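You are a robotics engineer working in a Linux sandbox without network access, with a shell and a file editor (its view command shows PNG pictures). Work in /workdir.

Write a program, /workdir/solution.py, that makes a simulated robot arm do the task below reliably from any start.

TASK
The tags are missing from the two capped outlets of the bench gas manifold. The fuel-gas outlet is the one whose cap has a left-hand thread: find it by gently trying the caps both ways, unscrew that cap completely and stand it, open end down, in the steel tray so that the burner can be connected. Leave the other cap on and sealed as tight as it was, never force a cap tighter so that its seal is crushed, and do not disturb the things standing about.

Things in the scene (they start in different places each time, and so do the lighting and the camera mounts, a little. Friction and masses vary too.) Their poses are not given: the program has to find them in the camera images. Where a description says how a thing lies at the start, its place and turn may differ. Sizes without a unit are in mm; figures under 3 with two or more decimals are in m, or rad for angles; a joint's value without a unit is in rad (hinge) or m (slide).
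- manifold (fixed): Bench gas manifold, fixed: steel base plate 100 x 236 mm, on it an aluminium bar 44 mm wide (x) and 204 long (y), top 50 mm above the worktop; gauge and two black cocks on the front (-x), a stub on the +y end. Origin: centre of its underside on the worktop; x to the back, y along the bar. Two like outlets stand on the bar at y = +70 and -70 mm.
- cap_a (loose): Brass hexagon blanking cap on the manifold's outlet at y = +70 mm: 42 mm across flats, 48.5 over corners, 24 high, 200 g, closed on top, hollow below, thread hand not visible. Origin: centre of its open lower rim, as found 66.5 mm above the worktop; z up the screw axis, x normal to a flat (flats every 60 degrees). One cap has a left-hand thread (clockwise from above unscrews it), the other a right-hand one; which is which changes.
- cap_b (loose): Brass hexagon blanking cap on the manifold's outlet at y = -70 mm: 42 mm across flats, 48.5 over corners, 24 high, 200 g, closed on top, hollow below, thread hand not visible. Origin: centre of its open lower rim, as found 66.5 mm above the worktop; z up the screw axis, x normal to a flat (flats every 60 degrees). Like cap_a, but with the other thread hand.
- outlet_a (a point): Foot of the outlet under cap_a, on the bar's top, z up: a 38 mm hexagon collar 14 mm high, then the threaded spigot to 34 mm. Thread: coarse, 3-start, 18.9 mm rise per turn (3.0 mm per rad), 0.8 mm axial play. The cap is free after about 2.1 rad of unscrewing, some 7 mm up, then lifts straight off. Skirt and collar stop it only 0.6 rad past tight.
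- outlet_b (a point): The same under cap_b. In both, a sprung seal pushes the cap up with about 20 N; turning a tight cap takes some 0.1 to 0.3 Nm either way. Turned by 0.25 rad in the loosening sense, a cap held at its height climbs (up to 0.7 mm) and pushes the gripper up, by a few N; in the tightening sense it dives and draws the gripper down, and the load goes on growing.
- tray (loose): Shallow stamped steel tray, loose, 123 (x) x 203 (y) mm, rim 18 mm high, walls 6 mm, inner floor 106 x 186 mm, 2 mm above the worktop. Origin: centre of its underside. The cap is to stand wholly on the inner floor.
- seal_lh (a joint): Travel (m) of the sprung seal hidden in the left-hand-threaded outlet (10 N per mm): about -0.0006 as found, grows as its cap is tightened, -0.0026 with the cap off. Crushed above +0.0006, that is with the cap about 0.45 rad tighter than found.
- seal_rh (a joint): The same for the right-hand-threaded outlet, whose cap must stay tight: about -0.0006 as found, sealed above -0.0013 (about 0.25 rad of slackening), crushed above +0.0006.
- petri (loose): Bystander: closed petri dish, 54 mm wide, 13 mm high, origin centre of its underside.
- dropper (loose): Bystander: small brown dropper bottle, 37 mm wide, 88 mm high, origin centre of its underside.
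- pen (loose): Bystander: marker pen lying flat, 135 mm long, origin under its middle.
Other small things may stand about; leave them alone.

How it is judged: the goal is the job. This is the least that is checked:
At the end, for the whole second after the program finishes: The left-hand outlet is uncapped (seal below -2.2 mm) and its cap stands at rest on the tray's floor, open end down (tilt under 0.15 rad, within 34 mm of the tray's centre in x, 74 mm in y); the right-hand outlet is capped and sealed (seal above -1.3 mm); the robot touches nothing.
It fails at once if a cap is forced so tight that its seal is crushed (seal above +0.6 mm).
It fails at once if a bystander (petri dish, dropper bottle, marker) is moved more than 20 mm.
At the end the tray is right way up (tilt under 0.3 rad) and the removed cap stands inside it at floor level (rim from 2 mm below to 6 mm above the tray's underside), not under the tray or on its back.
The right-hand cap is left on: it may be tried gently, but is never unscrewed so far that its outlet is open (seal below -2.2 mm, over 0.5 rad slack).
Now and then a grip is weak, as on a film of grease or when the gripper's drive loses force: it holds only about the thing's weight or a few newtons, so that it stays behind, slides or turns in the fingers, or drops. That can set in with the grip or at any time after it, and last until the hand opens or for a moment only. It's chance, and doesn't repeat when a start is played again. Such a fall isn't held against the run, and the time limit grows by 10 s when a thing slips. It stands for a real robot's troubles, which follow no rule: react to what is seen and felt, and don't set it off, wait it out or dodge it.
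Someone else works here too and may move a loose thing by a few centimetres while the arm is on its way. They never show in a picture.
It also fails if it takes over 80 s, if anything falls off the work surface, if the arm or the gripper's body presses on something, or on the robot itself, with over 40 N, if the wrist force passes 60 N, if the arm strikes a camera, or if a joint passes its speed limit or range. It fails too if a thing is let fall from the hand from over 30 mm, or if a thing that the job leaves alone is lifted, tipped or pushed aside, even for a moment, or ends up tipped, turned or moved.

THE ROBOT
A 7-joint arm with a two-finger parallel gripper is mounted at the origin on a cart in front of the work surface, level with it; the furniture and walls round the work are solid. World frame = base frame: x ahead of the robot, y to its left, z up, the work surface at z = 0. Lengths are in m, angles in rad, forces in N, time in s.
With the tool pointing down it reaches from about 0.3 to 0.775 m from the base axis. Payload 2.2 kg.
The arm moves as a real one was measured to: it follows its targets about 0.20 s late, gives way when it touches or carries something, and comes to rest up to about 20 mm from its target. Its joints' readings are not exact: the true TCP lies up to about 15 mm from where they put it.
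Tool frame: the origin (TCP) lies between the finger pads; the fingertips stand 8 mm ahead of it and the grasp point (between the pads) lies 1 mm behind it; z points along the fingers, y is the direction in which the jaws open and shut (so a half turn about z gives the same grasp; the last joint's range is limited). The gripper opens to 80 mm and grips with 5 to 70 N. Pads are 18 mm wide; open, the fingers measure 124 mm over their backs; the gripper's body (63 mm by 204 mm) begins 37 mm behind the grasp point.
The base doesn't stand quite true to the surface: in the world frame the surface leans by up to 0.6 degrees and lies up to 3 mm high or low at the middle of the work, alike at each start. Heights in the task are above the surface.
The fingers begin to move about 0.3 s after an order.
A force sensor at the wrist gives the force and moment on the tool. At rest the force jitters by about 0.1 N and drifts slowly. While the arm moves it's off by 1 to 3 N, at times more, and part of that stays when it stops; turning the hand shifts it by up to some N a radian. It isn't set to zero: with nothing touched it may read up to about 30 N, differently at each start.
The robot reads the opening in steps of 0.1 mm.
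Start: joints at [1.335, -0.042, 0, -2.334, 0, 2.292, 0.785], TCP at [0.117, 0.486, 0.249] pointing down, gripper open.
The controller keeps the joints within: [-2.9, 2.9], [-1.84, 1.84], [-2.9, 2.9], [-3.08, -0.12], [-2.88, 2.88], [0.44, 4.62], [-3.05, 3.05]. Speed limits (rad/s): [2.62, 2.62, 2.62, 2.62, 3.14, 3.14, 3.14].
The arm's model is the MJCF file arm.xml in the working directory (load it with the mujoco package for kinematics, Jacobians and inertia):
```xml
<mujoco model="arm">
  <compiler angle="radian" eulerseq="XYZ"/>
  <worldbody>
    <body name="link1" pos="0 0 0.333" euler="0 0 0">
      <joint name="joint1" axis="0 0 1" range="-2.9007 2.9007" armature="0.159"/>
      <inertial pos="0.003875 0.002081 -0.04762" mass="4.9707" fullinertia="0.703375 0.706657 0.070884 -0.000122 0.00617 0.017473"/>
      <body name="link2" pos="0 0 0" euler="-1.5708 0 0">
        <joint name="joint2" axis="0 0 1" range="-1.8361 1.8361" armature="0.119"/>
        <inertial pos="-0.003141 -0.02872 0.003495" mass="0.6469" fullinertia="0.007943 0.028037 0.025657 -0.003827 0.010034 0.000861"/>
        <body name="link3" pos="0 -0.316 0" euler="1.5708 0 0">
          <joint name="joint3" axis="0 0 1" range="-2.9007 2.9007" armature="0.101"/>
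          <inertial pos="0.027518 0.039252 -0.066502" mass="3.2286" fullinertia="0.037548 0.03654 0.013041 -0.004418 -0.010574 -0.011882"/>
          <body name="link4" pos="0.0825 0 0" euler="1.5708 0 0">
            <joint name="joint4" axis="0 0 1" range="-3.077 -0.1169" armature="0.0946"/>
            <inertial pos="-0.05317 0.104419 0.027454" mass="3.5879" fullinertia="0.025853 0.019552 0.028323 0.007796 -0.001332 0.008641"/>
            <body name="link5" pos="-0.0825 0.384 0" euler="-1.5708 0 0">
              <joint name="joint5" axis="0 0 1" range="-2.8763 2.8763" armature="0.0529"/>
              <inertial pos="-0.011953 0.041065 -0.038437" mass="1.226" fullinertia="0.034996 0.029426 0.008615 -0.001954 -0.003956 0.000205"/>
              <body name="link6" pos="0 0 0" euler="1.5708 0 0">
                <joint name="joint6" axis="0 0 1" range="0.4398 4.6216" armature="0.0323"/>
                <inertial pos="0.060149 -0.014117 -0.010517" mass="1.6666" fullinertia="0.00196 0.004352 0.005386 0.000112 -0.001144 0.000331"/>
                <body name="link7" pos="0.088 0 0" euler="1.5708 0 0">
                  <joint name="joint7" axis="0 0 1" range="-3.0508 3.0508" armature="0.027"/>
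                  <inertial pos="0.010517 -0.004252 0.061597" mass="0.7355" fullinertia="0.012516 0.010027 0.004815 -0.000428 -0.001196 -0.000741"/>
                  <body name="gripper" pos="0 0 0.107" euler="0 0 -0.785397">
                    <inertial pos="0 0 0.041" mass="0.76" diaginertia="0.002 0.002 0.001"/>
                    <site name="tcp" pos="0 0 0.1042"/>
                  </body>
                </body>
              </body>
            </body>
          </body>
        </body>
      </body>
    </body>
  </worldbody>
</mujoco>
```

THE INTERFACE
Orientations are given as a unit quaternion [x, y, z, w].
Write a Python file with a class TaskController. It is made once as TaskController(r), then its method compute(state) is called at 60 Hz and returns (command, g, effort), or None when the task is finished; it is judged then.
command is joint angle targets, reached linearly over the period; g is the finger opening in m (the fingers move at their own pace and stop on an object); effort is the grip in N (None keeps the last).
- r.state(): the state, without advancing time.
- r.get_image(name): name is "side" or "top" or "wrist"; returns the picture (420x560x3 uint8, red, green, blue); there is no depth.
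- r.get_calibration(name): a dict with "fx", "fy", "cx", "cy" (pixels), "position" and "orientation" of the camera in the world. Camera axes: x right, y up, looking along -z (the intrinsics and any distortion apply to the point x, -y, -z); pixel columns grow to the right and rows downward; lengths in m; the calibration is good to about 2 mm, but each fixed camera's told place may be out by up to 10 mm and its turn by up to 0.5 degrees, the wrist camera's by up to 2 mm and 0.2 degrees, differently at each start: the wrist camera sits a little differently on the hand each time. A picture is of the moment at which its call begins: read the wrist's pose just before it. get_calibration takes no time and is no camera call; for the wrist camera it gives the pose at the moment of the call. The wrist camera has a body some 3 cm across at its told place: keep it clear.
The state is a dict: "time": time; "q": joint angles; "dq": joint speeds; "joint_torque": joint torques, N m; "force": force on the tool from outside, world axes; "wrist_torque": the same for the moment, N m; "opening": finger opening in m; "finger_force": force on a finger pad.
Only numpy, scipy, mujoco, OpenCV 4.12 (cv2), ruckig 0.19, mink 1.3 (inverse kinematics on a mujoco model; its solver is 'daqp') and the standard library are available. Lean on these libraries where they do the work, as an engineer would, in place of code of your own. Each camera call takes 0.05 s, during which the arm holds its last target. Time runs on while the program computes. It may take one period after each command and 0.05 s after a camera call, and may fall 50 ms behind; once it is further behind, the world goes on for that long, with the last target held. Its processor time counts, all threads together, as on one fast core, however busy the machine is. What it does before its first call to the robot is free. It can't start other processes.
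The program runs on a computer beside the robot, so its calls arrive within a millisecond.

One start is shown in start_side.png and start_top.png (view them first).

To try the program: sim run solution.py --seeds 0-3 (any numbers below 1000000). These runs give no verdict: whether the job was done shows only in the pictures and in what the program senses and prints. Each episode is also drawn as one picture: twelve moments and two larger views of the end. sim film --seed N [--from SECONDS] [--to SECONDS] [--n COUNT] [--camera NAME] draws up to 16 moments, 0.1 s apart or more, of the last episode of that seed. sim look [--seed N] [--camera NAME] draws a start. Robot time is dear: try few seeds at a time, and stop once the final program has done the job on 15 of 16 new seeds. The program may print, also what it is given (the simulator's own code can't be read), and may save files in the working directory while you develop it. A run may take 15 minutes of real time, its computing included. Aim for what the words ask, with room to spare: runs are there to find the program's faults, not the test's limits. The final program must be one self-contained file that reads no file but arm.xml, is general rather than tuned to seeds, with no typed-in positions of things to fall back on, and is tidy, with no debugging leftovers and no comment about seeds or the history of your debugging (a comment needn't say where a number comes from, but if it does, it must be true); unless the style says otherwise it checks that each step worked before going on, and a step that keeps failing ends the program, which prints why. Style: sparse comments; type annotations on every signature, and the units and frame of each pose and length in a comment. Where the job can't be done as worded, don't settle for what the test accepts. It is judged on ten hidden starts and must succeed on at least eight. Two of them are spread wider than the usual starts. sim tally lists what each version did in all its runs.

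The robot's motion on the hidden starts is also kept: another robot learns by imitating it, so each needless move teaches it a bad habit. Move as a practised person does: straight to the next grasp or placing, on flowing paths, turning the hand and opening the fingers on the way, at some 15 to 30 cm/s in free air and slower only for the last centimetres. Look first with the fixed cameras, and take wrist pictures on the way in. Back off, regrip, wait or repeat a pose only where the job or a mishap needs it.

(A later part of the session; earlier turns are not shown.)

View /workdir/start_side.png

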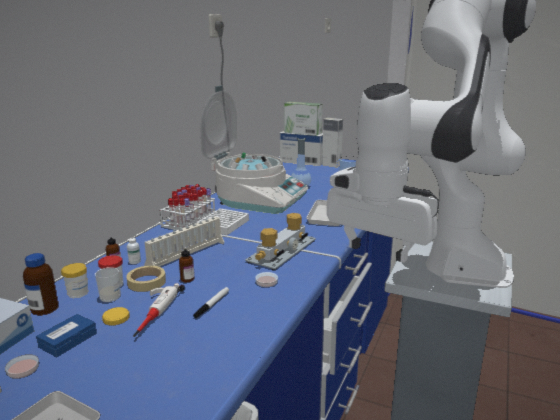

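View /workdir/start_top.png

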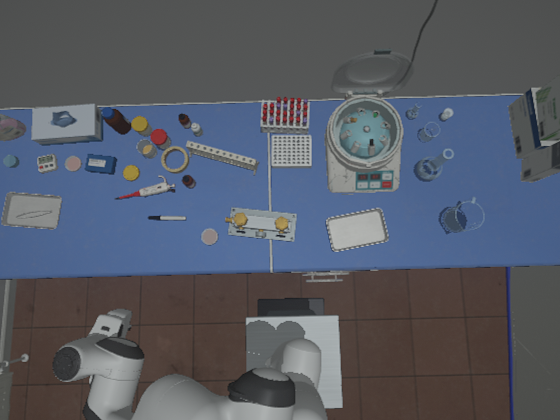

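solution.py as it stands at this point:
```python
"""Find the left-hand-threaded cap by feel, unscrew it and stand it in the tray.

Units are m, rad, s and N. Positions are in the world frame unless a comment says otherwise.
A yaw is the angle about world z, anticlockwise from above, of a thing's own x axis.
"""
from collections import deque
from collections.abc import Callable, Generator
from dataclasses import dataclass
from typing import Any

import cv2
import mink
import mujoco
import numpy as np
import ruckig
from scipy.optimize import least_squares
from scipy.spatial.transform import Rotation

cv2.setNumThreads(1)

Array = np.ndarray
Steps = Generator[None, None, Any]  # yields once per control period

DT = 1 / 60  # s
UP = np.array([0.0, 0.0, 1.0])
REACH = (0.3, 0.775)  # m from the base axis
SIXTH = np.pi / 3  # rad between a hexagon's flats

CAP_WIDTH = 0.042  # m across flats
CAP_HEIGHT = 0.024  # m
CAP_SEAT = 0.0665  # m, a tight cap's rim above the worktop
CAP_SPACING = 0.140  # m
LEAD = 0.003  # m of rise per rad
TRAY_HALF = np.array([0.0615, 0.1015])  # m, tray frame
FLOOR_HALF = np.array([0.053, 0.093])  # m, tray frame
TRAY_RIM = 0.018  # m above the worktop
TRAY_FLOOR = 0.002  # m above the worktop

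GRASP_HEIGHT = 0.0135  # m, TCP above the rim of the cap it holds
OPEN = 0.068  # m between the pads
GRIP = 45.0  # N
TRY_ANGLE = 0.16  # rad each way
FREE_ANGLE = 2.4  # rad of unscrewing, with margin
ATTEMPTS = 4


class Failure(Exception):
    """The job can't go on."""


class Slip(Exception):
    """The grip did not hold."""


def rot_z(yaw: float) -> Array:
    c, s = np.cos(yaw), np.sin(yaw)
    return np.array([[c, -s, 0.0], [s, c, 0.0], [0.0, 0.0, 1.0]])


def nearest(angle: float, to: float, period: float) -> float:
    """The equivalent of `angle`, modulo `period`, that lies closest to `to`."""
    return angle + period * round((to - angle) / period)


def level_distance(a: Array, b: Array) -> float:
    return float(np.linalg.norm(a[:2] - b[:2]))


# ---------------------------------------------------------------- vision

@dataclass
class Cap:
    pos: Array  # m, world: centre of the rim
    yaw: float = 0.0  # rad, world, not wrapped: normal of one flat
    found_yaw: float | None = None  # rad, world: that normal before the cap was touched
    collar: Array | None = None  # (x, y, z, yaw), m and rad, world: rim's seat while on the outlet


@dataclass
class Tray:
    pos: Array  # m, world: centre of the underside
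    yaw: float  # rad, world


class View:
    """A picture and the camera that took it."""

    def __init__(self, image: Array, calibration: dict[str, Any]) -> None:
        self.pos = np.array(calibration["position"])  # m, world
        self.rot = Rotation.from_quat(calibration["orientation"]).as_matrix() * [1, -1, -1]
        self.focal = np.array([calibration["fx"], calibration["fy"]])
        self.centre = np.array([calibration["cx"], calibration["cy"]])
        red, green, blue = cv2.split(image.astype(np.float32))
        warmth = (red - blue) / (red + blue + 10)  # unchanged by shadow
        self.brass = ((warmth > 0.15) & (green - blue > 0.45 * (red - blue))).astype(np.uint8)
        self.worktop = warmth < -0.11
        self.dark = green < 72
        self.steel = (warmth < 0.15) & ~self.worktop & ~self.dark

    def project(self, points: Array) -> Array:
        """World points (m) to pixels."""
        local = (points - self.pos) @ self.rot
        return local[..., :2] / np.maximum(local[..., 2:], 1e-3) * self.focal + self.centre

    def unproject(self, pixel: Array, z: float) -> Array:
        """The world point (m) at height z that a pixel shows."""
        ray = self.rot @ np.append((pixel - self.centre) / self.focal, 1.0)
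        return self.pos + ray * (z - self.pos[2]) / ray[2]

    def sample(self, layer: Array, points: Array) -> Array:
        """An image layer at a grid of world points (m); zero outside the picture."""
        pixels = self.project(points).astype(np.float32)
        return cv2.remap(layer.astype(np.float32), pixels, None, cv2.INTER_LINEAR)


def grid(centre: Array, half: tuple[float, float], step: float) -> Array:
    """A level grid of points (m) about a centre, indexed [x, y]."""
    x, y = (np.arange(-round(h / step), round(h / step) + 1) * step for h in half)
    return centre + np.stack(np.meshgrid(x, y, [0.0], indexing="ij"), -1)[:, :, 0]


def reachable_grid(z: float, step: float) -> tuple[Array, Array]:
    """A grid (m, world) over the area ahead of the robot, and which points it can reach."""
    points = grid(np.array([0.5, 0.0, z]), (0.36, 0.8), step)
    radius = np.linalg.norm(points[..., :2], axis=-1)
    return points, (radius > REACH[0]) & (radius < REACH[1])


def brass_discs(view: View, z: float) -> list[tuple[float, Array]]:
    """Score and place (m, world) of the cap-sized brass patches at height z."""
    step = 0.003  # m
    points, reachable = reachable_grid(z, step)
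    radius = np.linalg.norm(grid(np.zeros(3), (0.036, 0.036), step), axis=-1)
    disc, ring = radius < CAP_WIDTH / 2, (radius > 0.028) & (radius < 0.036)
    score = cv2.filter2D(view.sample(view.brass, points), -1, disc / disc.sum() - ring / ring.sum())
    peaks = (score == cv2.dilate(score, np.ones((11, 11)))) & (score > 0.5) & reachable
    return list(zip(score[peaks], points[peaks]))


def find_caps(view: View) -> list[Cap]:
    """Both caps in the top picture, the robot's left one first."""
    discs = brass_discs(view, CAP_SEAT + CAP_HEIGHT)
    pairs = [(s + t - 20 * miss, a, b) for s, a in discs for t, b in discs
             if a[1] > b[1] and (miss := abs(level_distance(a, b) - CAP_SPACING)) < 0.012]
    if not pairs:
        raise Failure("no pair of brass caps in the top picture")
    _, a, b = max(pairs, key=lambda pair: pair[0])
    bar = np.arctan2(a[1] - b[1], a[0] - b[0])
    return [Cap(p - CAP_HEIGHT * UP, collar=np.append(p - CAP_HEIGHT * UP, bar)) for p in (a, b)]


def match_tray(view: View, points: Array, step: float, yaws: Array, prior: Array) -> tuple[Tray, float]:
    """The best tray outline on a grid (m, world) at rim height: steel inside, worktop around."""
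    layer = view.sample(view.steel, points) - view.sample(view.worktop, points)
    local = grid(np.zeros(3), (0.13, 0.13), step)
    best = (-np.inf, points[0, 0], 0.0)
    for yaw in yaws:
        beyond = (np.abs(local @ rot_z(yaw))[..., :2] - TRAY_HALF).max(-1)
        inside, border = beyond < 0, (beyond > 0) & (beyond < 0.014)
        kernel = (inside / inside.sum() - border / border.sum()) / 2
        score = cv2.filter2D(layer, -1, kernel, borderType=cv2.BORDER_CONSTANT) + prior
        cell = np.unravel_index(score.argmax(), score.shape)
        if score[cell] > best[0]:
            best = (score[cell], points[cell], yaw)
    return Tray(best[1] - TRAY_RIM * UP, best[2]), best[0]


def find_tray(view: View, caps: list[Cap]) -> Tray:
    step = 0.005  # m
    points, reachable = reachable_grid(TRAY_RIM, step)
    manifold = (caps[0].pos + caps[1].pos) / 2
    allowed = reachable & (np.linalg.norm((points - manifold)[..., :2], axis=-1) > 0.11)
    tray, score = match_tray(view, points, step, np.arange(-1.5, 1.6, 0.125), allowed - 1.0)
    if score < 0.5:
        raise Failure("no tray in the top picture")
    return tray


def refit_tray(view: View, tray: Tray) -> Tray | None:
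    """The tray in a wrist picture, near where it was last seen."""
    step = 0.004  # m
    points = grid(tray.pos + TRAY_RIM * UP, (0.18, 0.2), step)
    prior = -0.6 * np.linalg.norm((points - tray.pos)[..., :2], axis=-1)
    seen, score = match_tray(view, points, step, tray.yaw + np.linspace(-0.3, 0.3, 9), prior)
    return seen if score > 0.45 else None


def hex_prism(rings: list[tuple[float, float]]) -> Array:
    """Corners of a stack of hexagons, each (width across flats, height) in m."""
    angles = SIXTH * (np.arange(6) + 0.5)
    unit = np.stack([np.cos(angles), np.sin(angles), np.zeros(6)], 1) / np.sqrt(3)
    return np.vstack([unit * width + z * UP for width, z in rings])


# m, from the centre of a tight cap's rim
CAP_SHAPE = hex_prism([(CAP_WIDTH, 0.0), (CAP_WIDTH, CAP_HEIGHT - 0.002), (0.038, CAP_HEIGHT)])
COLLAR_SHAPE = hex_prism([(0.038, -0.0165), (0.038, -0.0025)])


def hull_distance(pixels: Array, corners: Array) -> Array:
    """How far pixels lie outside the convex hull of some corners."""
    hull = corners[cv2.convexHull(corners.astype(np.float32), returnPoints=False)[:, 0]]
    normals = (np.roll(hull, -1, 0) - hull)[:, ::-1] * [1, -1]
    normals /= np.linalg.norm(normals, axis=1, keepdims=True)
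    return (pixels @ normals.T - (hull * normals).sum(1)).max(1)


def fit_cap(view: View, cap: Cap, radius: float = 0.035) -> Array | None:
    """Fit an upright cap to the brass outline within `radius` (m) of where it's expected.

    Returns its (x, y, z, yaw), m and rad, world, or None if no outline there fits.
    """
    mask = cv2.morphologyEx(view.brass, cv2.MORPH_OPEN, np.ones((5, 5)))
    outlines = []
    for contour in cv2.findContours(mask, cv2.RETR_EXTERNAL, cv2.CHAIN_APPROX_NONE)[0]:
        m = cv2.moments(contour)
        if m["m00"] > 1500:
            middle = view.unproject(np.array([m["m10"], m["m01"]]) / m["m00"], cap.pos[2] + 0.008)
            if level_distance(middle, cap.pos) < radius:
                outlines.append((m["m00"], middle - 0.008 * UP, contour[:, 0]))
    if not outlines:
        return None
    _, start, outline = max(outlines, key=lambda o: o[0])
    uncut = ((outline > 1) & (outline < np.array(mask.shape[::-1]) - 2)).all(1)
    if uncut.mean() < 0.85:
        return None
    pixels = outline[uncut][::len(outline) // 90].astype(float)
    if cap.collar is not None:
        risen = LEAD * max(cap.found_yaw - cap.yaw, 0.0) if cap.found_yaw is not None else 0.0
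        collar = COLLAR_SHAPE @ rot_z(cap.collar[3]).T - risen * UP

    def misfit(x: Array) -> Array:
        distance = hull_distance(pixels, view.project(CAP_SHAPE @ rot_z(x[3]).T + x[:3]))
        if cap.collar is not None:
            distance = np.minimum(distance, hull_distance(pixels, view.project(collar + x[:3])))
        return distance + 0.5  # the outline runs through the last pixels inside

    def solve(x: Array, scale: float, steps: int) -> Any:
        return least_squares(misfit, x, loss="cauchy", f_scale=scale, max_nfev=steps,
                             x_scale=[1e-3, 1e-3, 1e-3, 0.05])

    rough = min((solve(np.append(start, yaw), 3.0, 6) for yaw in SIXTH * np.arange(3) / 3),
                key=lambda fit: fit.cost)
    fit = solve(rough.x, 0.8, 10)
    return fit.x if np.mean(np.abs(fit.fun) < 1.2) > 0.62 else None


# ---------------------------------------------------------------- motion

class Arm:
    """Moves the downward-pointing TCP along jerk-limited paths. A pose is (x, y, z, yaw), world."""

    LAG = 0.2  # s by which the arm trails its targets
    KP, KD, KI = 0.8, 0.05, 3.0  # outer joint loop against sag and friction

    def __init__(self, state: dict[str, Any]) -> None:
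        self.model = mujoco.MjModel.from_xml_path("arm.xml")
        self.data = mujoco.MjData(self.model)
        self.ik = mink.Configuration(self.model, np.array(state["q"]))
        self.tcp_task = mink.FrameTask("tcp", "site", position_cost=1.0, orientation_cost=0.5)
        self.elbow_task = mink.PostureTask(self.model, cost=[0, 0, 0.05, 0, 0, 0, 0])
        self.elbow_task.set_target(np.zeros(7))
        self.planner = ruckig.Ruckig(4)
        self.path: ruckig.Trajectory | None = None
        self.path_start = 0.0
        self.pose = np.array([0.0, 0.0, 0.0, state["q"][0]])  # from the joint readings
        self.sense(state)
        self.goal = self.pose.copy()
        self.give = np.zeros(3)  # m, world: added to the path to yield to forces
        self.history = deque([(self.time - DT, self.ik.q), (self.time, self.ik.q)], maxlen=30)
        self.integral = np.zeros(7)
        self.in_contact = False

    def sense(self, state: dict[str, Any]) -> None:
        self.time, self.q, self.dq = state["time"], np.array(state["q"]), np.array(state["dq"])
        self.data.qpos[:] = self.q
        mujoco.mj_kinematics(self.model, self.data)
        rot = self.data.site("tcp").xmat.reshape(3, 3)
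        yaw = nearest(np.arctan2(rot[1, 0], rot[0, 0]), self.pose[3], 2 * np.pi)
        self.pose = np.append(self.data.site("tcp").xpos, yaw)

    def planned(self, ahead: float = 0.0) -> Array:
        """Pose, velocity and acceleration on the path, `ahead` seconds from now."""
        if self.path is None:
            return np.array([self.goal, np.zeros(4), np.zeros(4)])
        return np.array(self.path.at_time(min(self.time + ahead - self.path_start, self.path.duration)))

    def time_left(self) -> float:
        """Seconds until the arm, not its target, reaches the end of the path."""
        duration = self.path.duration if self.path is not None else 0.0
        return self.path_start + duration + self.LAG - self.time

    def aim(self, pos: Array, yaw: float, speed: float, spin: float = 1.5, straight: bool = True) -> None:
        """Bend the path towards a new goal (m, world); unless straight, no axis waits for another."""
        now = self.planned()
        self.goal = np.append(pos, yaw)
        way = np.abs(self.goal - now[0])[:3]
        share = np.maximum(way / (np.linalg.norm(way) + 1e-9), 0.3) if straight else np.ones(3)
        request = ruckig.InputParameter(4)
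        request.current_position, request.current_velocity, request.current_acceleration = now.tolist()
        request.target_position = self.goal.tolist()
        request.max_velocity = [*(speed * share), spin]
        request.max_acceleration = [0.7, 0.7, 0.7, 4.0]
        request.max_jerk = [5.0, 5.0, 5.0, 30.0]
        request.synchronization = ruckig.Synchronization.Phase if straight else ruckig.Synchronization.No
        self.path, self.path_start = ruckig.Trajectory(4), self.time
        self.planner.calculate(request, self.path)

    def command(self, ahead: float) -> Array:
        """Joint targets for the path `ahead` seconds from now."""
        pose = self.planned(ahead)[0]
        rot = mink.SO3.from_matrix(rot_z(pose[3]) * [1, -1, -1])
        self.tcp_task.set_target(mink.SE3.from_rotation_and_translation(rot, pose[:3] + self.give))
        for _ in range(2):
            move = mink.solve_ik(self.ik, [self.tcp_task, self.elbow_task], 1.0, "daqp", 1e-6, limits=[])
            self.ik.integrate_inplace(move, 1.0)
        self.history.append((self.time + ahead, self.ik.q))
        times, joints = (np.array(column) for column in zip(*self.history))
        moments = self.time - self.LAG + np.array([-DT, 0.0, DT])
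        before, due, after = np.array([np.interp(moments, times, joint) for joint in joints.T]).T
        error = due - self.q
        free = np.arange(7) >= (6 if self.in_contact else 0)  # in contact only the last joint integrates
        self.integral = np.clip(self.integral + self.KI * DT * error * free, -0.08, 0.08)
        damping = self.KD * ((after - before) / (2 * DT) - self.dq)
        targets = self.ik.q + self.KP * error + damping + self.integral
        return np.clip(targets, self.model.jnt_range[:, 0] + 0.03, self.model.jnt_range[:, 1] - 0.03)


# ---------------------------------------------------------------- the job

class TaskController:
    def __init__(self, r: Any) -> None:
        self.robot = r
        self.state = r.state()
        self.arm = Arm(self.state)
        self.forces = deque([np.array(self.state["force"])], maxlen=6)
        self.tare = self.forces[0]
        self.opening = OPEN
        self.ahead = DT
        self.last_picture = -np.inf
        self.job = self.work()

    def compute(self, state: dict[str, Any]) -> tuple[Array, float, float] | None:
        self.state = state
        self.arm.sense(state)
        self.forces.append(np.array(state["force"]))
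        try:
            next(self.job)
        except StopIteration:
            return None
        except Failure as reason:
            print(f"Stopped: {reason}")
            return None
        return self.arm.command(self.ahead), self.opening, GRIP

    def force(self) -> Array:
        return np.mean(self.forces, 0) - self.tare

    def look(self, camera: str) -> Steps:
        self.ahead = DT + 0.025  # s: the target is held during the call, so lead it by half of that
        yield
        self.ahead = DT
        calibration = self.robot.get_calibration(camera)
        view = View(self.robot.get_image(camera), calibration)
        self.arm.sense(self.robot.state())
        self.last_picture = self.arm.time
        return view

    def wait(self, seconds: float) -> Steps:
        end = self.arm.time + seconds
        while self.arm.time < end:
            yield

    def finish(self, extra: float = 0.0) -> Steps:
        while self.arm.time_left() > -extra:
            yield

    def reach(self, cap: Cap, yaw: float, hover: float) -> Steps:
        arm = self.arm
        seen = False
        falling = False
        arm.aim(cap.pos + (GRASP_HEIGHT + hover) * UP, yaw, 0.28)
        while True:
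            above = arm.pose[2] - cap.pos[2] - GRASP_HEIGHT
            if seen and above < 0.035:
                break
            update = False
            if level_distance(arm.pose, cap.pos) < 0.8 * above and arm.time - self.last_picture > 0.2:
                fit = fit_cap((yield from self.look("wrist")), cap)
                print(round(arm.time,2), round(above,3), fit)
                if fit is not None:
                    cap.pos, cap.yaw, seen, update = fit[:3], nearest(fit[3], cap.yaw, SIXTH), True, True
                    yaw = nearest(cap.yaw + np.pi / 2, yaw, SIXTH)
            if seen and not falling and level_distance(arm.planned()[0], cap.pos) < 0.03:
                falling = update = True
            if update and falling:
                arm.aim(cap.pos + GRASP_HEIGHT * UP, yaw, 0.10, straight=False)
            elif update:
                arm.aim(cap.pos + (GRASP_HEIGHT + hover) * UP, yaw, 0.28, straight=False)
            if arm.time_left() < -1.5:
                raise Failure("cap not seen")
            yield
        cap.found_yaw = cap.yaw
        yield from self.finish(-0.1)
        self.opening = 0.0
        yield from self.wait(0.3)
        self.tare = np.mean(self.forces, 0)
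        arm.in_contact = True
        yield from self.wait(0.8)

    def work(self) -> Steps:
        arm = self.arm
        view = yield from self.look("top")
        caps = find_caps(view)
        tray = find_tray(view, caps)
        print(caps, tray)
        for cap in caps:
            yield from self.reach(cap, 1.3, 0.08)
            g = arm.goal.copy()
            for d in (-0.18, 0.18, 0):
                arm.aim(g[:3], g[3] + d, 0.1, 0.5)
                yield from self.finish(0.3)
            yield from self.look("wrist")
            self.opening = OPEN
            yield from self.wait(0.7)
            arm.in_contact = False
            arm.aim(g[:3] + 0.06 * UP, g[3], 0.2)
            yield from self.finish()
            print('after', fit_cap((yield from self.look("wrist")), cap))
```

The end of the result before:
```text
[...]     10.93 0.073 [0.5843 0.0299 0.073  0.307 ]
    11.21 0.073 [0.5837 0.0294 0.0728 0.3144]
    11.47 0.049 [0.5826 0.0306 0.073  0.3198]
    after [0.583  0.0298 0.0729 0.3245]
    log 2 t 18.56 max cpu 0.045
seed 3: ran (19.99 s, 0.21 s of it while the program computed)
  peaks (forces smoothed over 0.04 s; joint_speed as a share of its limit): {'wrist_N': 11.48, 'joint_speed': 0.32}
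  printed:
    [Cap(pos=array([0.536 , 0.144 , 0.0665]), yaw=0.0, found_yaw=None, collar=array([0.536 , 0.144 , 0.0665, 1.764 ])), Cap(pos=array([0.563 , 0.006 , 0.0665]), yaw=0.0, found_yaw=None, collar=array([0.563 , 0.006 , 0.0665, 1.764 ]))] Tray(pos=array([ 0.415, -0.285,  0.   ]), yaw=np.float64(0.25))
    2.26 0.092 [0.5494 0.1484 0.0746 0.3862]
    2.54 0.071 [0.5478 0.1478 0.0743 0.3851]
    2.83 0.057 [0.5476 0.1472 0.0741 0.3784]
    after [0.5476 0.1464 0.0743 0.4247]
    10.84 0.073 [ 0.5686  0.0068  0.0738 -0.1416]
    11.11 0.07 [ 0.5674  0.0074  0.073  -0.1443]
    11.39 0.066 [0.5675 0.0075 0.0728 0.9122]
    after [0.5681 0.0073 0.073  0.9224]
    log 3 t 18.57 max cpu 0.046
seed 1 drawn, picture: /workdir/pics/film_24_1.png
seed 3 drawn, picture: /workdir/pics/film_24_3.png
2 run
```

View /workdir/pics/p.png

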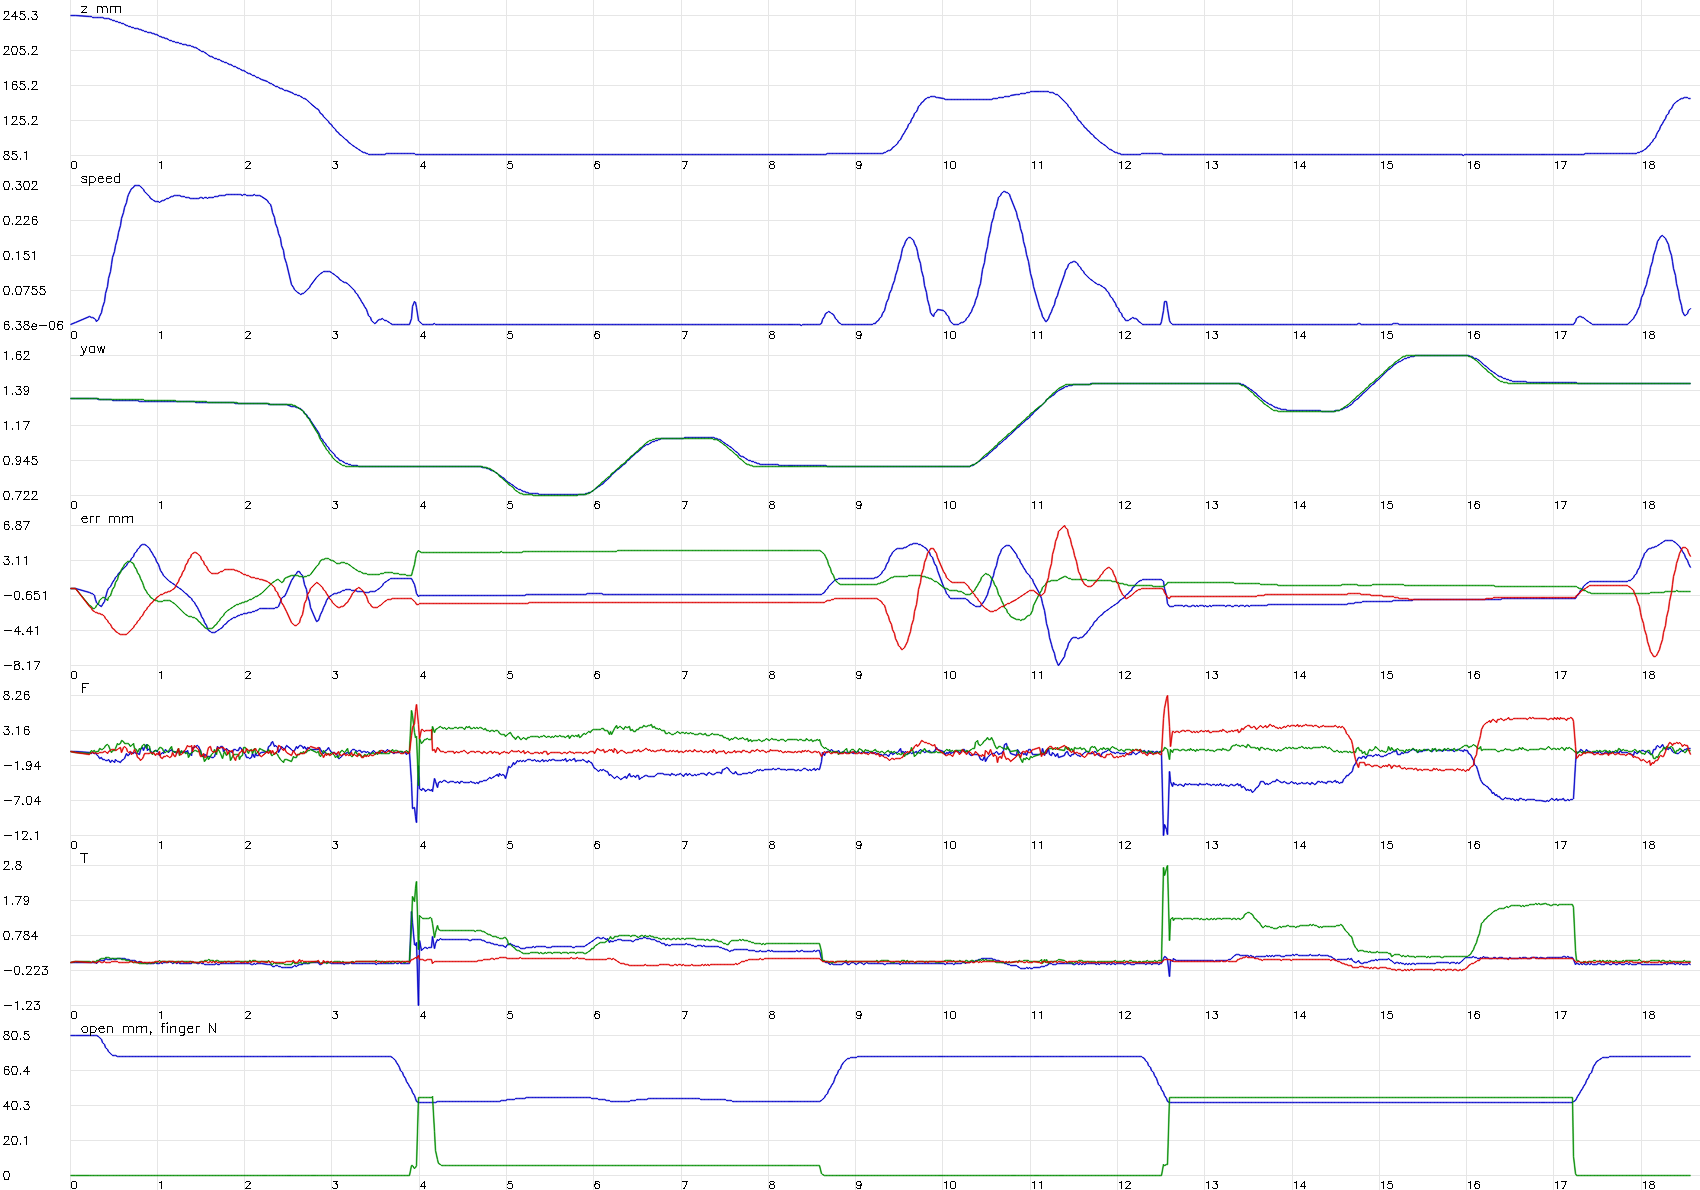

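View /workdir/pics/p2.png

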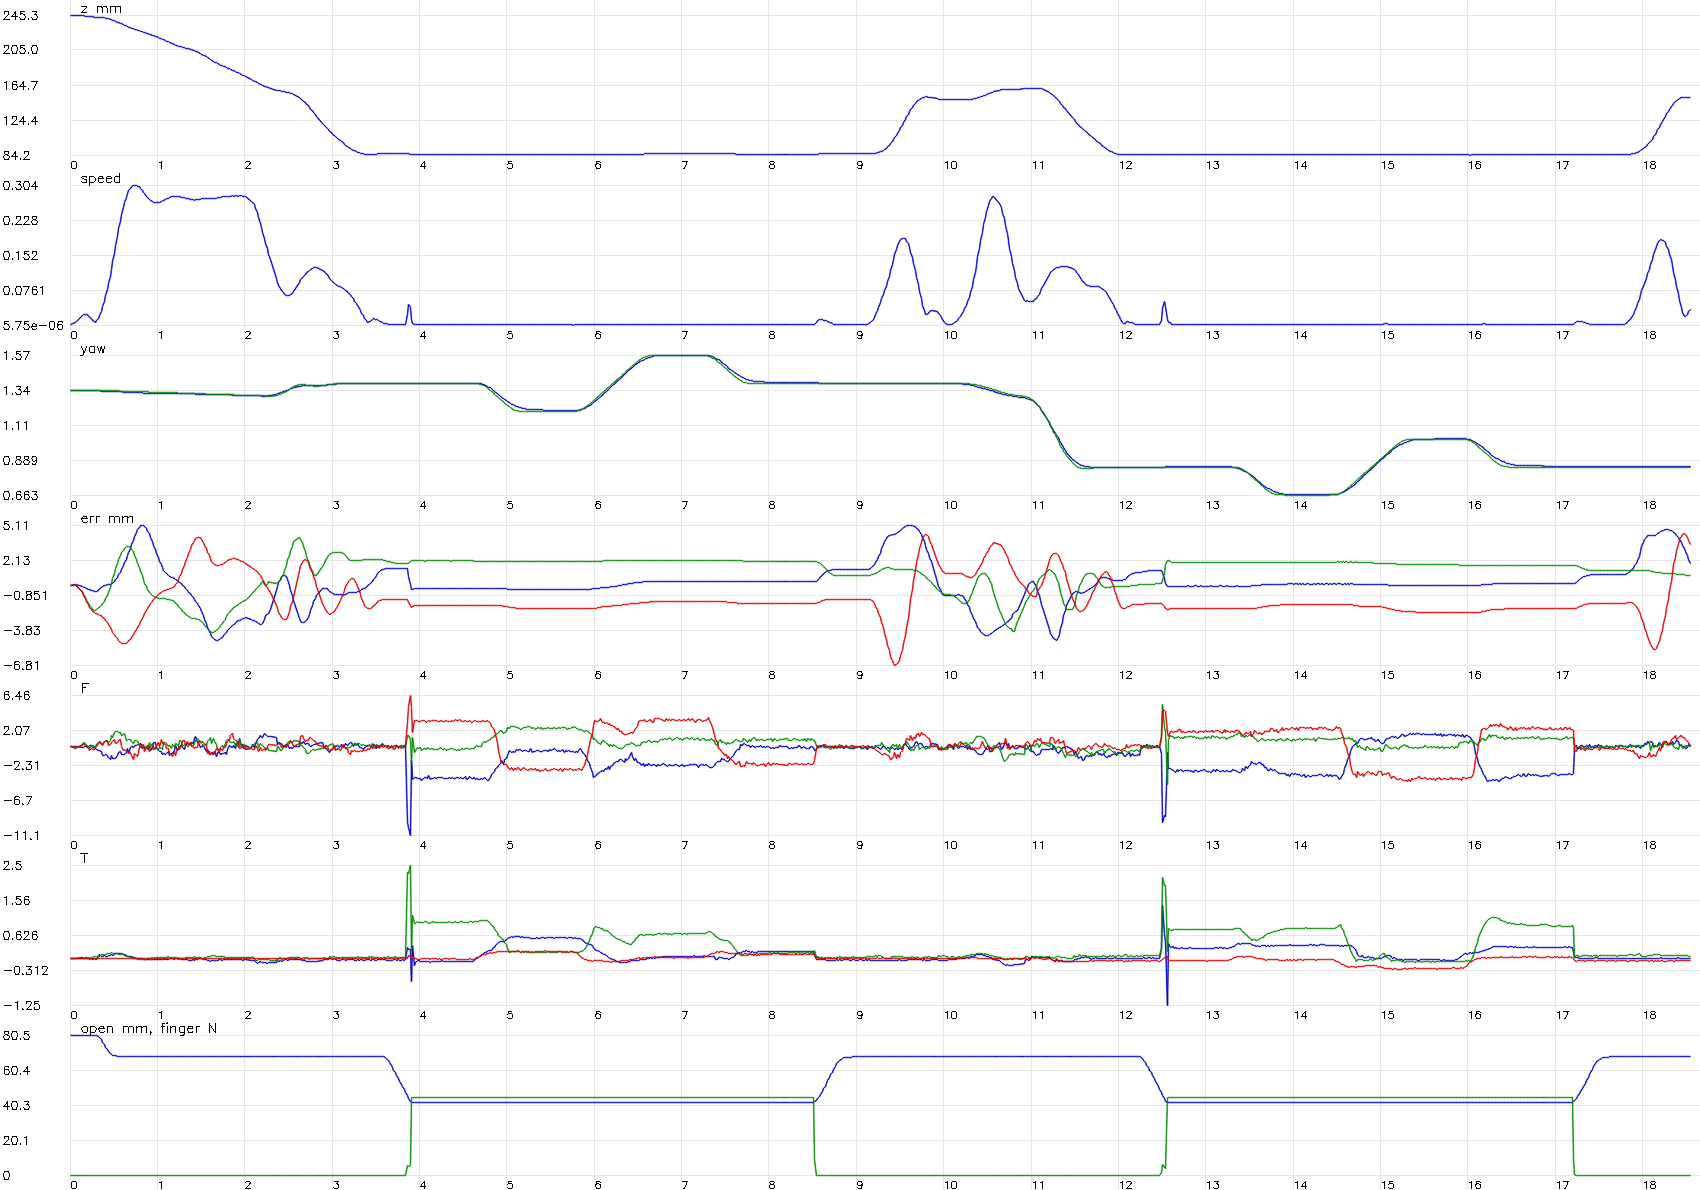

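```bash
cd /workdir; python - <<'E'
s=open('solution.py').read()
s=s[:s.index('# ---------------------------------------------------------------- the job')]
def rep(a,b):
    global s
    assert s.count(a)==1,a
    s=s.replace(a,b)
rep('''TRY_ANGLE = 0.16  # rad each way
FREE_ANGLE = 2.4  # rad of unscrewing, with margin
ATTEMPTS = 4
''','''TRY_ANGLE = 0.15  # rad each way
FREE_ANGLE = 2.4  # rad of unscrewing, with margin
START_YAW = 1.75  # rad, world: leaves the last joint room to unscrew in one sweep
HOVER = 0.07  # m, TCP above its grasp height while travelling
CARRY = 0.04  # m, rim above its seat while carried
SPEED = 0.27  # m/s in free air
ATTEMPTS = 5
''')
rep('''class Slip(Exception):
    """The grip did not hold."""''','''class Mishap(Exception):
    """A step went wrong in a way that a new grasp may mend."""''')
rep('''    collar: Array | None = None  # (x, y, z, yaw), m and rad, world: rim's seat while on the outlet
''','''    bar_yaw: float | None = None  # rad, world: along the manifold; None once off the outlet

    @property
    def slack(self) -> float:
        """Radians turned clockwise since it was found."""
        return 0.0 if self.found_yaw is None else self.found_yaw - self.yaw
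''')
rep("collar=np.append(p - CAP_HEIGHT * UP, bar))","bar_yaw=bar)")
rep("(CAP_WIDTH, CAP_HEIGHT - 0.002), (0.038, CAP_HEIGHT)","(CAP_WIDTH, CAP_HEIGHT - 0.0015), (0.039, CAP_HEIGHT)")
i=s.index('def fit_cap'); j=s.index('# ---------------------------------------------------------------- motion')
s=s[:i]+'''def brass_outlines(view: View, z: float) -> list[tuple[Array, Array]]:
    """Place (m, world) for a rim at height z, and outline (pixels), of big brass patches, largest first."""
    mask = cv2.morphologyEx(view.brass, cv2.MORPH_OPEN, np.ones((5, 5)))
    contours = cv2.findContours(mask, cv2.RETR_EXTERNAL, cv2.CHAIN_APPROX_NONE)[0]
    patches = []
    for contour in sorted(contours, key=cv2.contourArea, reverse=True):
        m, outline = cv2.moments(contour), contour[:, 0]
        uncut = ((outline > 1) & (outline < np.array(mask.shape[::-1]) - 2)).all(1)
        if m["m00"] > 1500 and uncut.mean() > 0.85:
            middle = view.unproject(np.array([m["m10"], m["m01"]]) / m["m00"], z + 0.008)
            patches.append((middle - 0.008 * UP, outline[uncut][::len(outline) // 90].astype(float)))
    return patches


def fit_outline(view: View, outline: Array, cap: Cap) -> Array | None:
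    """The upright cap (x, y, z, yaw; m and rad, world) that casts an outline, if one does."""
    on_outlet = cap.bar_yaw is not None
    if on_outlet:
        collar = COLLAR_SHAPE @ rot_z(cap.bar_yaw).T - LEAD * min(cap.slack, 2.1) * UP

    def misfit(x: Array) -> Array:
        distance = hull_distance(outline, view.project(CAP_SHAPE @ rot_z(x[3]).T + x[:3]))
        if on_outlet:
            distance = np.minimum(distance, hull_distance(outline, view.project(collar + x[:3])))
        return distance + 0.3  # the outline runs through the last pixels inside

    def solve(x: Array, scale: float, steps: int) -> OptimizeResult:
        return least_squares(misfit, x, loss="cauchy", f_scale=scale, max_nfev=steps,
                             x_scale=[1e-3, 1e-3, 1e-3, 0.05])

    rough = min((solve(np.append(cap.pos, yaw), 3.0, 6) for yaw in SIXTH * np.arange(3) / 3),
                key=lambda fit: fit.cost)
    fit = solve(rough.x, 0.8, 10)
    tolerance = 1.3 if on_outlet and cap.slack < 0.5 else 2.5  # pixels: a loose cap may lean
    return fit.x if np.mean(np.abs(fit.fun) < tolerance) > 0.62 else None


def refit_cap(view: View, cap: Cap) -> Array | None:
    """The cap (x, y, z, yaw; m and rad, world) in a wrist picture, near where it was last seen."""
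    for place, outline in brass_outlines(view, cap.pos[2]):
        if level_distance(place, cap.pos) < 0.05:
            fit = fit_outline(view, outline, replace(cap, pos=place))
            return fit if fit is not None and abs(fit[2] - cap.pos[2]) < 0.025 else None
    return None


'''+s[j:]
rep("from dataclasses import dataclass","from dataclasses import dataclass, replace")
rep("import least_squares","import OptimizeResult, least_squares")
rep('''        self.pose = np.array([0.0, 0.0, 0.0, state["q"][0]])  # from the joint readings
        self.sense(state)
        self.goal = self.pose.copy()
        self.give = np.zeros(3)  # m, world: added to the path to yield to forces
''','''        self.time = -np.inf
        self.pose = np.zeros(4)  # from the joint readings
        self.sense(state)
        self.goal = self.pose.copy()
        self.give = np.zeros(3)  # m, world: added to the path to yield to forces
''')
rep('''        self.time, self.q, self.dq = state["time"], np.array(state["q"]), np.array(state["dq"])
''','''        self.q, self.dq = np.array(state["q"]), np.array(state["dq"])
''')
rep('''        self.pose = np.append(self.data.site("tcp").xpos, yaw)
''','''        pose = np.append(self.data.site("tcp").xpos, yaw)
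        self.climb = (pose[2] - self.pose[2]) / max(state["time"] - self.time, DT)  # m/s, world z
        self.time, self.pose = state["time"], pose
''')
rep('''    def command(self, ahead''','''    def halt(self) -> None:
        """Drop the rest of the path and stay where the arm is."""
        self.path, self.goal, self.give = None, self.pose.copy(), np.zeros(3)
        self.history.clear()

    def command(self, ahead''')
s+='''# ---------------------------------------------------------------- the job

class TaskController:
    def __init__(self, r: Any) -> None:
        self.robot = r
        self.state = r.state()
        self.arm = Arm(self.state)
        self.forces = deque([np.array(self.state["force"])], maxlen=6)
        self.tare = self.forces[0]  # N, world
        self.grips = deque([0.0], maxlen=3)  # N
        self.opening = OPEN
        self.holding = False
        self.twist = 0.0  # rad, the hand's yaw less that of the cap it holds
        self.ahead = DT
        self.last_picture = -np.inf
        self.caps: list[Cap] = []
        self.outlets: list[Array] = []  # m, world: the caps' seats
        self.tray: Tray
        self.job = self.work()

    def compute(self, state: dict[str, Any]) -> tuple[Array, float, float] | None:
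        self.state = state
        self.arm.sense(state)
        self.forces.append(np.array(state["force"]))
        self.grips.append(state["finger_force"])
        try:
            next(self.job)
        except StopIteration:
            return None
        return self.arm.command(self.ahead), self.opening, GRIP

    def work(self) -> Steps:
        try:
            view = yield from self.look("top")
            self.caps = find_caps(view)
            self.outlets = [cap.pos for cap in self.caps]
            self.tray = find_tray(view, self.caps)
            for cap in self.caps:
                if (yield from self.persist(self.try_thread, cap)):
                    break
                yield from self.persist(self.leave_tight, cap)
            else:
                raise Failure("both caps feel right-handed")
            yield from self.persist(self.move_to_tray, cap)
            print("Done: the left-hand cap stands in the tray.")
        except Failure as reason:
            print(f"Stopped: {reason}")
        yield from self.finish()

    def persist(self, step: Callable[[Cap], Steps], cap: Cap) -> Steps:
        """Do a step with the cap in hand, taking a new grasp after each mishap."""
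        for attempt in range(ATTEMPTS):
            try:
                if attempt:
                    yield from self.recover(cap)
                    if self.stands_in_tray(cap):
                        return None
                if not self.holding:
                    yield from self.reach(cap)
                    yield from self.close(cap)
                return (yield from step(cap))
            except Mishap as mishap:
                print(f"{self.arm.time:.1f} s: {mishap}")
        raise Failure(f"{step.__name__} went wrong {ATTEMPTS} times")

    # ---- sensing

    def force(self) -> Array:
        """N on the tool, world axes, since the last zeroing."""
        return np.mean(self.forces, 0) - self.tare

    def zero_force(self) -> None:
        self.tare = np.mean(self.forces, 0)

    def look(self, camera: str) -> Steps:
        self.ahead = DT + 0.025  # s: the target is held during the call, so lead it by half of that
        yield
        self.ahead = DT
        calibration = self.robot.get_calibration(camera)
        view = View(self.robot.get_image(camera), calibration)
        self.arm.sense(self.robot.state())
        self.last_picture = self.arm.time
        return view

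    def above(self, cap: Cap) -> float:
        """Metres of the TCP above its grasp height."""
        return self.arm.pose[2] - cap.pos[2] - GRASP_HEIGHT

    def check_grip(self, cap: Cap) -> None:
        """Follow the cap's turn for as long as the pads sit firmly on its flats."""
        if max(self.grips) < 0.6 * GRIP:
            raise Mishap("the grip went weak")
        if abs(self.state["opening"] - CAP_WIDTH) > 0.0015:
            raise Mishap("the cap slipped in the fingers")
        cap.yaw = self.arm.pose[3] - self.twist

    def check_carried(self, cap: Cap) -> None:
        cap.pos = self.arm.pose[:3] - GRASP_HEIGHT * UP
        if self.state["opening"] < CAP_WIDTH - 0.006:
            raise Mishap("the cap dropped")

    def stands_in_tray(self, cap: Cap) -> bool:
        offset = (cap.pos - self.tray.pos) @ rot_z(self.tray.yaw)  # m, tray frame
        return bool((np.abs(offset[:2]) < FLOOR_HALF - 0.027).all() and offset[2] < 0.011)

    # ---- elementary moves

    def finish(self, early: float = 0.0, holding: Cap | None = None) -> Steps:
        """Follow the path until `early` seconds before the arm reaches its end."""
        while self.arm.time_left() > early:
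            yield
            if holding is not None:
                self.check_grip(holding)

    def reach(self, cap: Cap) -> Steps:
        """Swoop onto a cap, correcting its pose from wrist pictures on the way in."""
        arm = self.arm
        wish = self.grasp_yaw(cap)
        yaw, sightings, falling = wish, 0, False
        arm.aim(cap.pos + (GRASP_HEIGHT + HOVER) * UP, yaw, SPEED)
        while sightings < 2 or not falling or arm.time_left() > 0.25:
            yield
            above, changed = self.above(cap), False
            in_view = above > 0.035 and level_distance(arm.pose, cap.pos) < 0.8 * above
            if in_view and arm.time - self.last_picture > 0.12:
                fit = refit_cap((yield from self.look("wrist")), cap)
                if fit is not None:
                    turn = nearest(fit[3], cap.yaw, SIXTH) - cap.yaw
                    agrees = abs(turn) < 0.08 and np.linalg.norm(fit[:3] - cap.pos) < 0.008
                    if agrees or sightings < 2 or cap.bar_yaw is None:
                        sightings = sightings + 1 if agrees else 1
                        cap.pos, cap.yaw, changed = fit[:3], cap.yaw + turn, True
                        yaw = nearest(cap.yaw + np.pi / 2, wish if sightings < 2 else yaw, SIXTH)
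            if not falling and sightings and level_distance(arm.planned()[0], cap.pos) < 0.045:
                falling = changed = True
                self.zero_force()
            if changed:
                height = HOVER if not falling else 0.045 if sightings < 2 else 0.0
                speed = SPEED if not falling else np.array([SPEED, SPEED, 0.11])
                arm.aim(cap.pos + (GRASP_HEIGHT + height) * UP, yaw, speed, straight=False)
            if falling and np.linalg.norm(self.force()) > 14:
                raise Mishap("the hand met something on the way down")
            if arm.time_left() < -0.8:
                raise Mishap("the cap can't be made out in the wrist pictures")
        if cap.found_yaw is None:
            self.register(cap)

    def register(self, cap: Cap) -> None:
        """Note an untouched cap's turn, and carry its offset from the top camera's view over to the rest."""
        cap.found_yaw = cap.yaw
        index = [other is cap for other in self.caps].index(True)
        if index == 0:
            shift = cap.pos - self.outlets[0]
            self.outlets[1] = self.caps[1].pos = self.caps[1].pos + shift
            self.tray.pos = self.tray.pos + shift
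        self.outlets[index] = cap.pos

    def grasp_yaw(self, cap: Cap) -> float:
        """A hand yaw (rad, world) with room to unscrew, or clear of the manifold and the tray's rim."""
        if cap.bar_yaw is not None:
            return START_YAW - max(cap.slack, 0.0)
        bar = np.linspace(*self.outlets, 8)
        bar = bar.mean(0) + 1.4 * (bar - bar.mean(0))
        edges = grid(np.zeros(3), (TRAY_HALF[0], TRAY_HALF[1]), 0.004)
        edges = np.vstack([edges[0], edges[-1], edges[:, 0], edges[:, -1]])
        rim = edges @ rot_z(self.tray.yaw).T + self.tray.pos

        def gap(points: Array, yaw: float, half: tuple[float, float]) -> float:
            return (np.abs((points - cap.pos) @ rot_z(yaw))[:, :2] - half).max(1).min()

        def merit(yaw: float) -> float:
            body, fingers = gap(bar, yaw, (0.032, 0.102)) - 0.025, gap(rim, yaw, (0.01, 0.05))
            return min(body, fingers, 0.01) - 0.003 * abs(yaw - self.tray.yaw)

        return max(nearest(cap.yaw + np.pi / 2, 0.0, SIXTH) + SIXTH * np.arange(-1, 3), key=merit)

    def close(self, cap: Cap) -> Steps:
        arm = self.arm
        self.opening, self.holding = 0.0, True
        deadline = arm.time + 1.5
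        while self.state["opening"] > CAP_WIDTH + 0.012 and arm.time < deadline:
            self.zero_force()
            yield
        arm.in_contact = True
        while min(self.grips) < 0.8 * GRIP and arm.time < deadline:
            yield
        arm.halt()
        self.twist = nearest(np.pi / 2, arm.pose[3] - cap.yaw, SIXTH)
        self.check_grip(cap)

    def release(self, opening: float = OPEN) -> Steps:
        self.opening, self.holding = opening, False
        deadline = self.arm.time + 1.5
        while self.state["opening"] < CAP_WIDTH + 0.012:
            if self.arm.time > deadline:
                raise Failure("the fingers don't open")
            yield
        self.arm.in_contact = False

    def turn_to(self, cap: Cap, slack: float, early: float) -> Steps:
        """Turn a held cap gently, at its height, to `slack` rad clockwise of how it was found."""
        self.arm.aim(self.arm.goal[:3], cap.found_yaw - slack + self.twist, SPEED, spin=0.6)
        yield from self.finish(early, cap)

    # ---- steps

    def try_thread(self, cap: Cap) -> Steps:
        """Rock the cap both ways; True if it climbs when turned clockwise."""
        lifts = []  # N: upward push, counting 4 N for each mm the arm gave way
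        for slack in (-TRY_ANGLE, TRY_ANGLE):
            yield from self.turn_to(cap, slack, 0.05)
            lifts.append(self.force()[2] + 4000 * self.arm.pose[2])
        climb = lifts[1] - lifts[0]
        print(f"{self.arm.time:.1f} s: turned clockwise, the cap's lift changes by {climb:+.1f} N")
        if abs(climb) < 3.0:
            raise Mishap("the thread's hand can't be felt")
        return climb > 0

    def leave_tight(self, cap: Cap) -> Steps:
        """Turn the cap back to how it was found, and check that while setting off for the other one."""
        arm = self.arm
        yield from self.turn_to(cap, -0.015 * np.sign(cap.slack), 0.1)  # takes up the pads' play
        yield from self.release()
        arm.aim(cap.pos + (GRASP_HEIGHT + HOVER) * UP, arm.goal[3], SPEED)
        while arm.planned()[0, 2] < cap.pos[2] + GRASP_HEIGHT + 0.025:
            yield
        if cap is self.caps[0]:
            arm.aim(self.caps[1].pos + (GRASP_HEIGHT + HOVER) * UP, START_YAW, SPEED)
        while self.above(cap) < 0.04 and arm.time_left() > 0:
            yield
        fit = refit_cap((yield from self.look("wrist")), cap)
        if fit is not None:
            cap.yaw = nearest(fit[3], cap.yaw, SIXTH)
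        print(f"{arm.time:.1f} s: the right-hand cap is left {cap.slack:+.2f} rad from how it was found")
        if abs(cap.slack) > 0.07:
            raise Mishap("the right-hand cap is not as tight as it was")

    def move_to_tray(self, cap: Cap) -> Steps:
        if cap.bar_yaw is not None:
            yield from self.unscrew(cap)
        yield from self.lift(cap)
        yield from self.carry(cap)
        yield from self.set_down(cap)

    def unscrew(self, cap: Cap) -> Steps:
        """Turn clockwise, rising with the thread and yielding to what pushes on the hand."""
        arm = self.arm
        start, turn = arm.goal.copy(), FREE_ANGLE - cap.slack
        if turn < 0.05:
            return
        arm.aim(start[:3], start[3] - turn, SPEED, spin=1.4)
        yielded = np.zeros(3)  # m, world
        while arm.time_left() > 0.1:
            force = self.force()
            yielded = np.clip(yielded + DT * (force - np.clip(force, -2.5, 2.5)) / 400, -0.008, 0.008)
            arm.give = yielded + LEAD * (start[3] - arm.planned()[0, 3]) * UP
            yield
            self.check_grip(cap)
            cap.pos = arm.pose[:3] - GRASP_HEIGHT * UP
            if np.linalg.norm(force) > 30:
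                raise Mishap("the cap binds on its thread")

    def lift(self, cap: Cap) -> Steps:
        """Raise the cap straight up until it can go sideways."""
        arm = self.arm
        arm.goal[:3] += arm.give
        arm.path, arm.give = None, np.zeros(3)
        start = arm.goal.copy()
        top = self.outlets[0][2] + CARRY + GRASP_HEIGHT
        arm.aim(np.append(start[:2], top), start[3], 0.1 if cap.bar_yaw is not None else SPEED)
        self.zero_force()
        while arm.pose[2] < start[2] + 0.006 or arm.planned()[0, 2] < top - 0.015:
            yield
            if self.force()[2] < -16 or arm.time_left() < -1.0:
                cap.found_yaw -= 0.6  # it needs turning further
                raise Mishap("the cap doesn't come off")
            if abs(self.state["opening"] - CAP_WIDTH) > 0.006:
                raise Mishap("the cap stayed behind")
        cap.bar_yaw, arm.in_contact = None, False

    def carry(self, cap: Cap) -> Steps:
        """Take the cap to just over the tray's floor, finding the tray anew on the way."""
        arm = self.arm
        seen = falling = False
        height = arm.goal[2]
        arm.aim(np.append(self.tray.pos[:2], height), self.tray.yaw, SPEED)
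        while not falling or arm.planned()[0, 2] > self.tray.pos[2] + GRASP_HEIGHT + 0.03:
            yield
            self.check_carried(cap)
            changed = False
            in_view = level_distance(arm.pose, self.tray.pos) < 0.11 and cap.pos[2] > self.tray.pos[2] + 0.07
            if in_view and arm.time - self.last_picture > 0.15:
                tray = refit_tray((yield from self.look("wrist")), self.tray)
                if tray is not None:
                    self.tray, seen, changed = tray, True, True
            if seen and not falling and level_distance(arm.planned()[0], self.tray.pos) < 0.04:
                falling = changed = True
                self.zero_force()
            if changed:
                goal = np.append(self.tray.pos[:2], self.tray.pos[2] + GRASP_HEIGHT + 0.01 if falling else height)
                arm.aim(goal, self.tray.yaw, np.array([SPEED, SPEED, 0.16]), straight=False)
            if arm.time_left() < -1.0:
                raise Failure("the tray can't be made out in the wrist pictures")

    def set_down(self, cap: Cap) -> Steps:
        """Lower the cap until the floor bears it, let go, and check it from above."""
        arm = self.arm
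        floor = self.tray.pos + (TRAY_FLOOR + GRASP_HEIGHT) * UP
        arm.aim(floor - 0.02 * UP, arm.goal[3], np.array([SPEED, SPEED, 0.035]), straight=False)
        while not (self.force()[2] > 3.5 and arm.climb > -0.015 or self.force()[2] > 12):
            yield
            self.check_carried(cap)
            if arm.time_left() < -0.5:
                raise Failure("the tray's floor was not felt")
        arm.halt()
        arm.in_contact = True
        yield from self.release()
        arm.aim(arm.goal[:3] + 0.09 * UP, arm.goal[3], SPEED)
        yield from self.finish(0.15)
        view = yield from self.look("wrist")
        self.tray = refit_tray(view, self.tray) or self.tray
        fit = refit_cap(view, cap)
        if fit is not None:
            cap.pos, cap.yaw = fit[:3], fit[3]
        if fit is None or not self.stands_in_tray(cap):
            raise Mishap("the cap is not seen standing on the tray's floor")

    def recover(self, cap: Cap) -> Steps:
        """Grip again on the spot if the pads still face the flats; else back off and find the cap."""
        arm = self.arm
        if arm.in_contact or abs(arm.climb) > 0.01 and np.linalg.norm(self.force()) > 12:
            arm.halt()
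            yield from self.finish(-0.15)
        if (self.holding and arm.in_contact and abs(self.above(cap)) < 0.003
                and abs(self.state["opening"] - CAP_WIDTH) < 0.001):
            yield from self.release(CAP_WIDTH + 0.015)
            yield from self.close(cap)
            return
        if arm.in_contact:
            yield from self.release()
        self.opening, self.holding = OPEN, False
        height = self.outlets[0][2] + GRASP_HEIGHT + HOVER + 0.02
        arm.aim(np.append(cap.pos[:2], height), arm.planned()[0, 3], SPEED)
        yield from self.finish(0.1 if cap.bar_yaw is None else 0.4)
        if cap.bar_yaw is None:
            yield from self.search(cap)

    def search(self, cap: Cap) -> Steps:
        """Find a cap that has left the hand: on its outlet, under the hand, or further off."""
        for _ in range(2):
            view = yield from self.look("wrist")
            if level_distance(self.arm.pose, self.tray.pos) < 0.11:
                self.tray = refit_tray(view, self.tray) or self.tray
            for place, outline in brass_outlines(view, self.tray.pos[2]):
                fit = fit_outline(view, outline, Cap(place))
                if fit is not None and min(level_distance(fit, seat) for seat in self.outlets) > 0.03:
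                    cap.pos, cap.yaw = fit[:3], fit[3]
                    return
            discs = brass_discs((yield from self.look("top")), self.tray.pos[2] + CAP_HEIGHT)
            places = [p for _, p in discs if min(level_distance(p, seat) for seat in self.outlets) > 0.04]
            if not places:
                break
            place = min(places, key=lambda p: level_distance(p, cap.pos))
            self.arm.aim(np.append(place[:2], self.arm.goal[2]), self.arm.goal[3], SPEED)
            yield from self.finish(0.1)
        raise Failure("the fallen cap is not seen standing anywhere")
'''
rep("def aim(self, pos: Array, yaw: float, speed: float, spin: float = 1.5, straight: bool = True) -> None:","def aim(self, pos: Array, yaw: float, speed: float | Array, spin: float = 1.5,\n            straight: bool = True) -> None:")
rep("self.path, self.goal, self.give = None, self.pose.copy(), np.zeros(3)","self.path, self.path_start = None, self.time - self.LAG\n        self.goal, self.give = self.pose.copy(), np.zeros(3)")
open('solution.py','w').write(s)
E
cat solution.py devtail.py > dev.py; sim run dev.py --seeds 0,2
```

```text
seed 0: ran (22.27 s, 0.14 s of it while the program computed)
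  peaks (forces smoothed over 0.04 s; joint_speed as a share of its limit): {'wrist_N': 12.32, 'joint_speed': 0.62}
  printed:
    5.2 s: turned clockwise, the cap's lift changes by -2.1 N
    5.2 s: the thread's hand can't be felt
    8.2 s: turned clockwise, the cap's lift changes by -4.1 N
    10.1 s: the right-hand cap is left -0.04 rad from how it was found
    13.7 s: turned clockwise, the cap's lift changes by +8.7 N
    Done: the left-hand cap stands in the tray.
    log 5 t 20.98 max cpu 0.045
seed 2: ran (20.01 s, 0.06 s of it while the program computed)
  peaks (forces smoothed over 0.04 s; joint_speed as a share of its limit): {'wrist_N': 13.39, 'joint_speed': 0.45}; upsets: ['tray was moved 19 mm at 14.9 s']
  printed:
    5.6 s: turned clockwise, the cap's lift changes by -5.2 N
    7.5 s: the right-hand cap is left -0.00 rad from how it was found
    11.1 s: turned clockwise, the cap's lift changes by +10.9 N
    Done: the left-hand cap stands in the tray.
    log 4 t 18.71 max cpu 0.05
seed 0 drawn, picture: /workdir/pics/film_26_0.png
seed 2 drawn, picture: /workdir/pics/film_26_2.png
2 run
```

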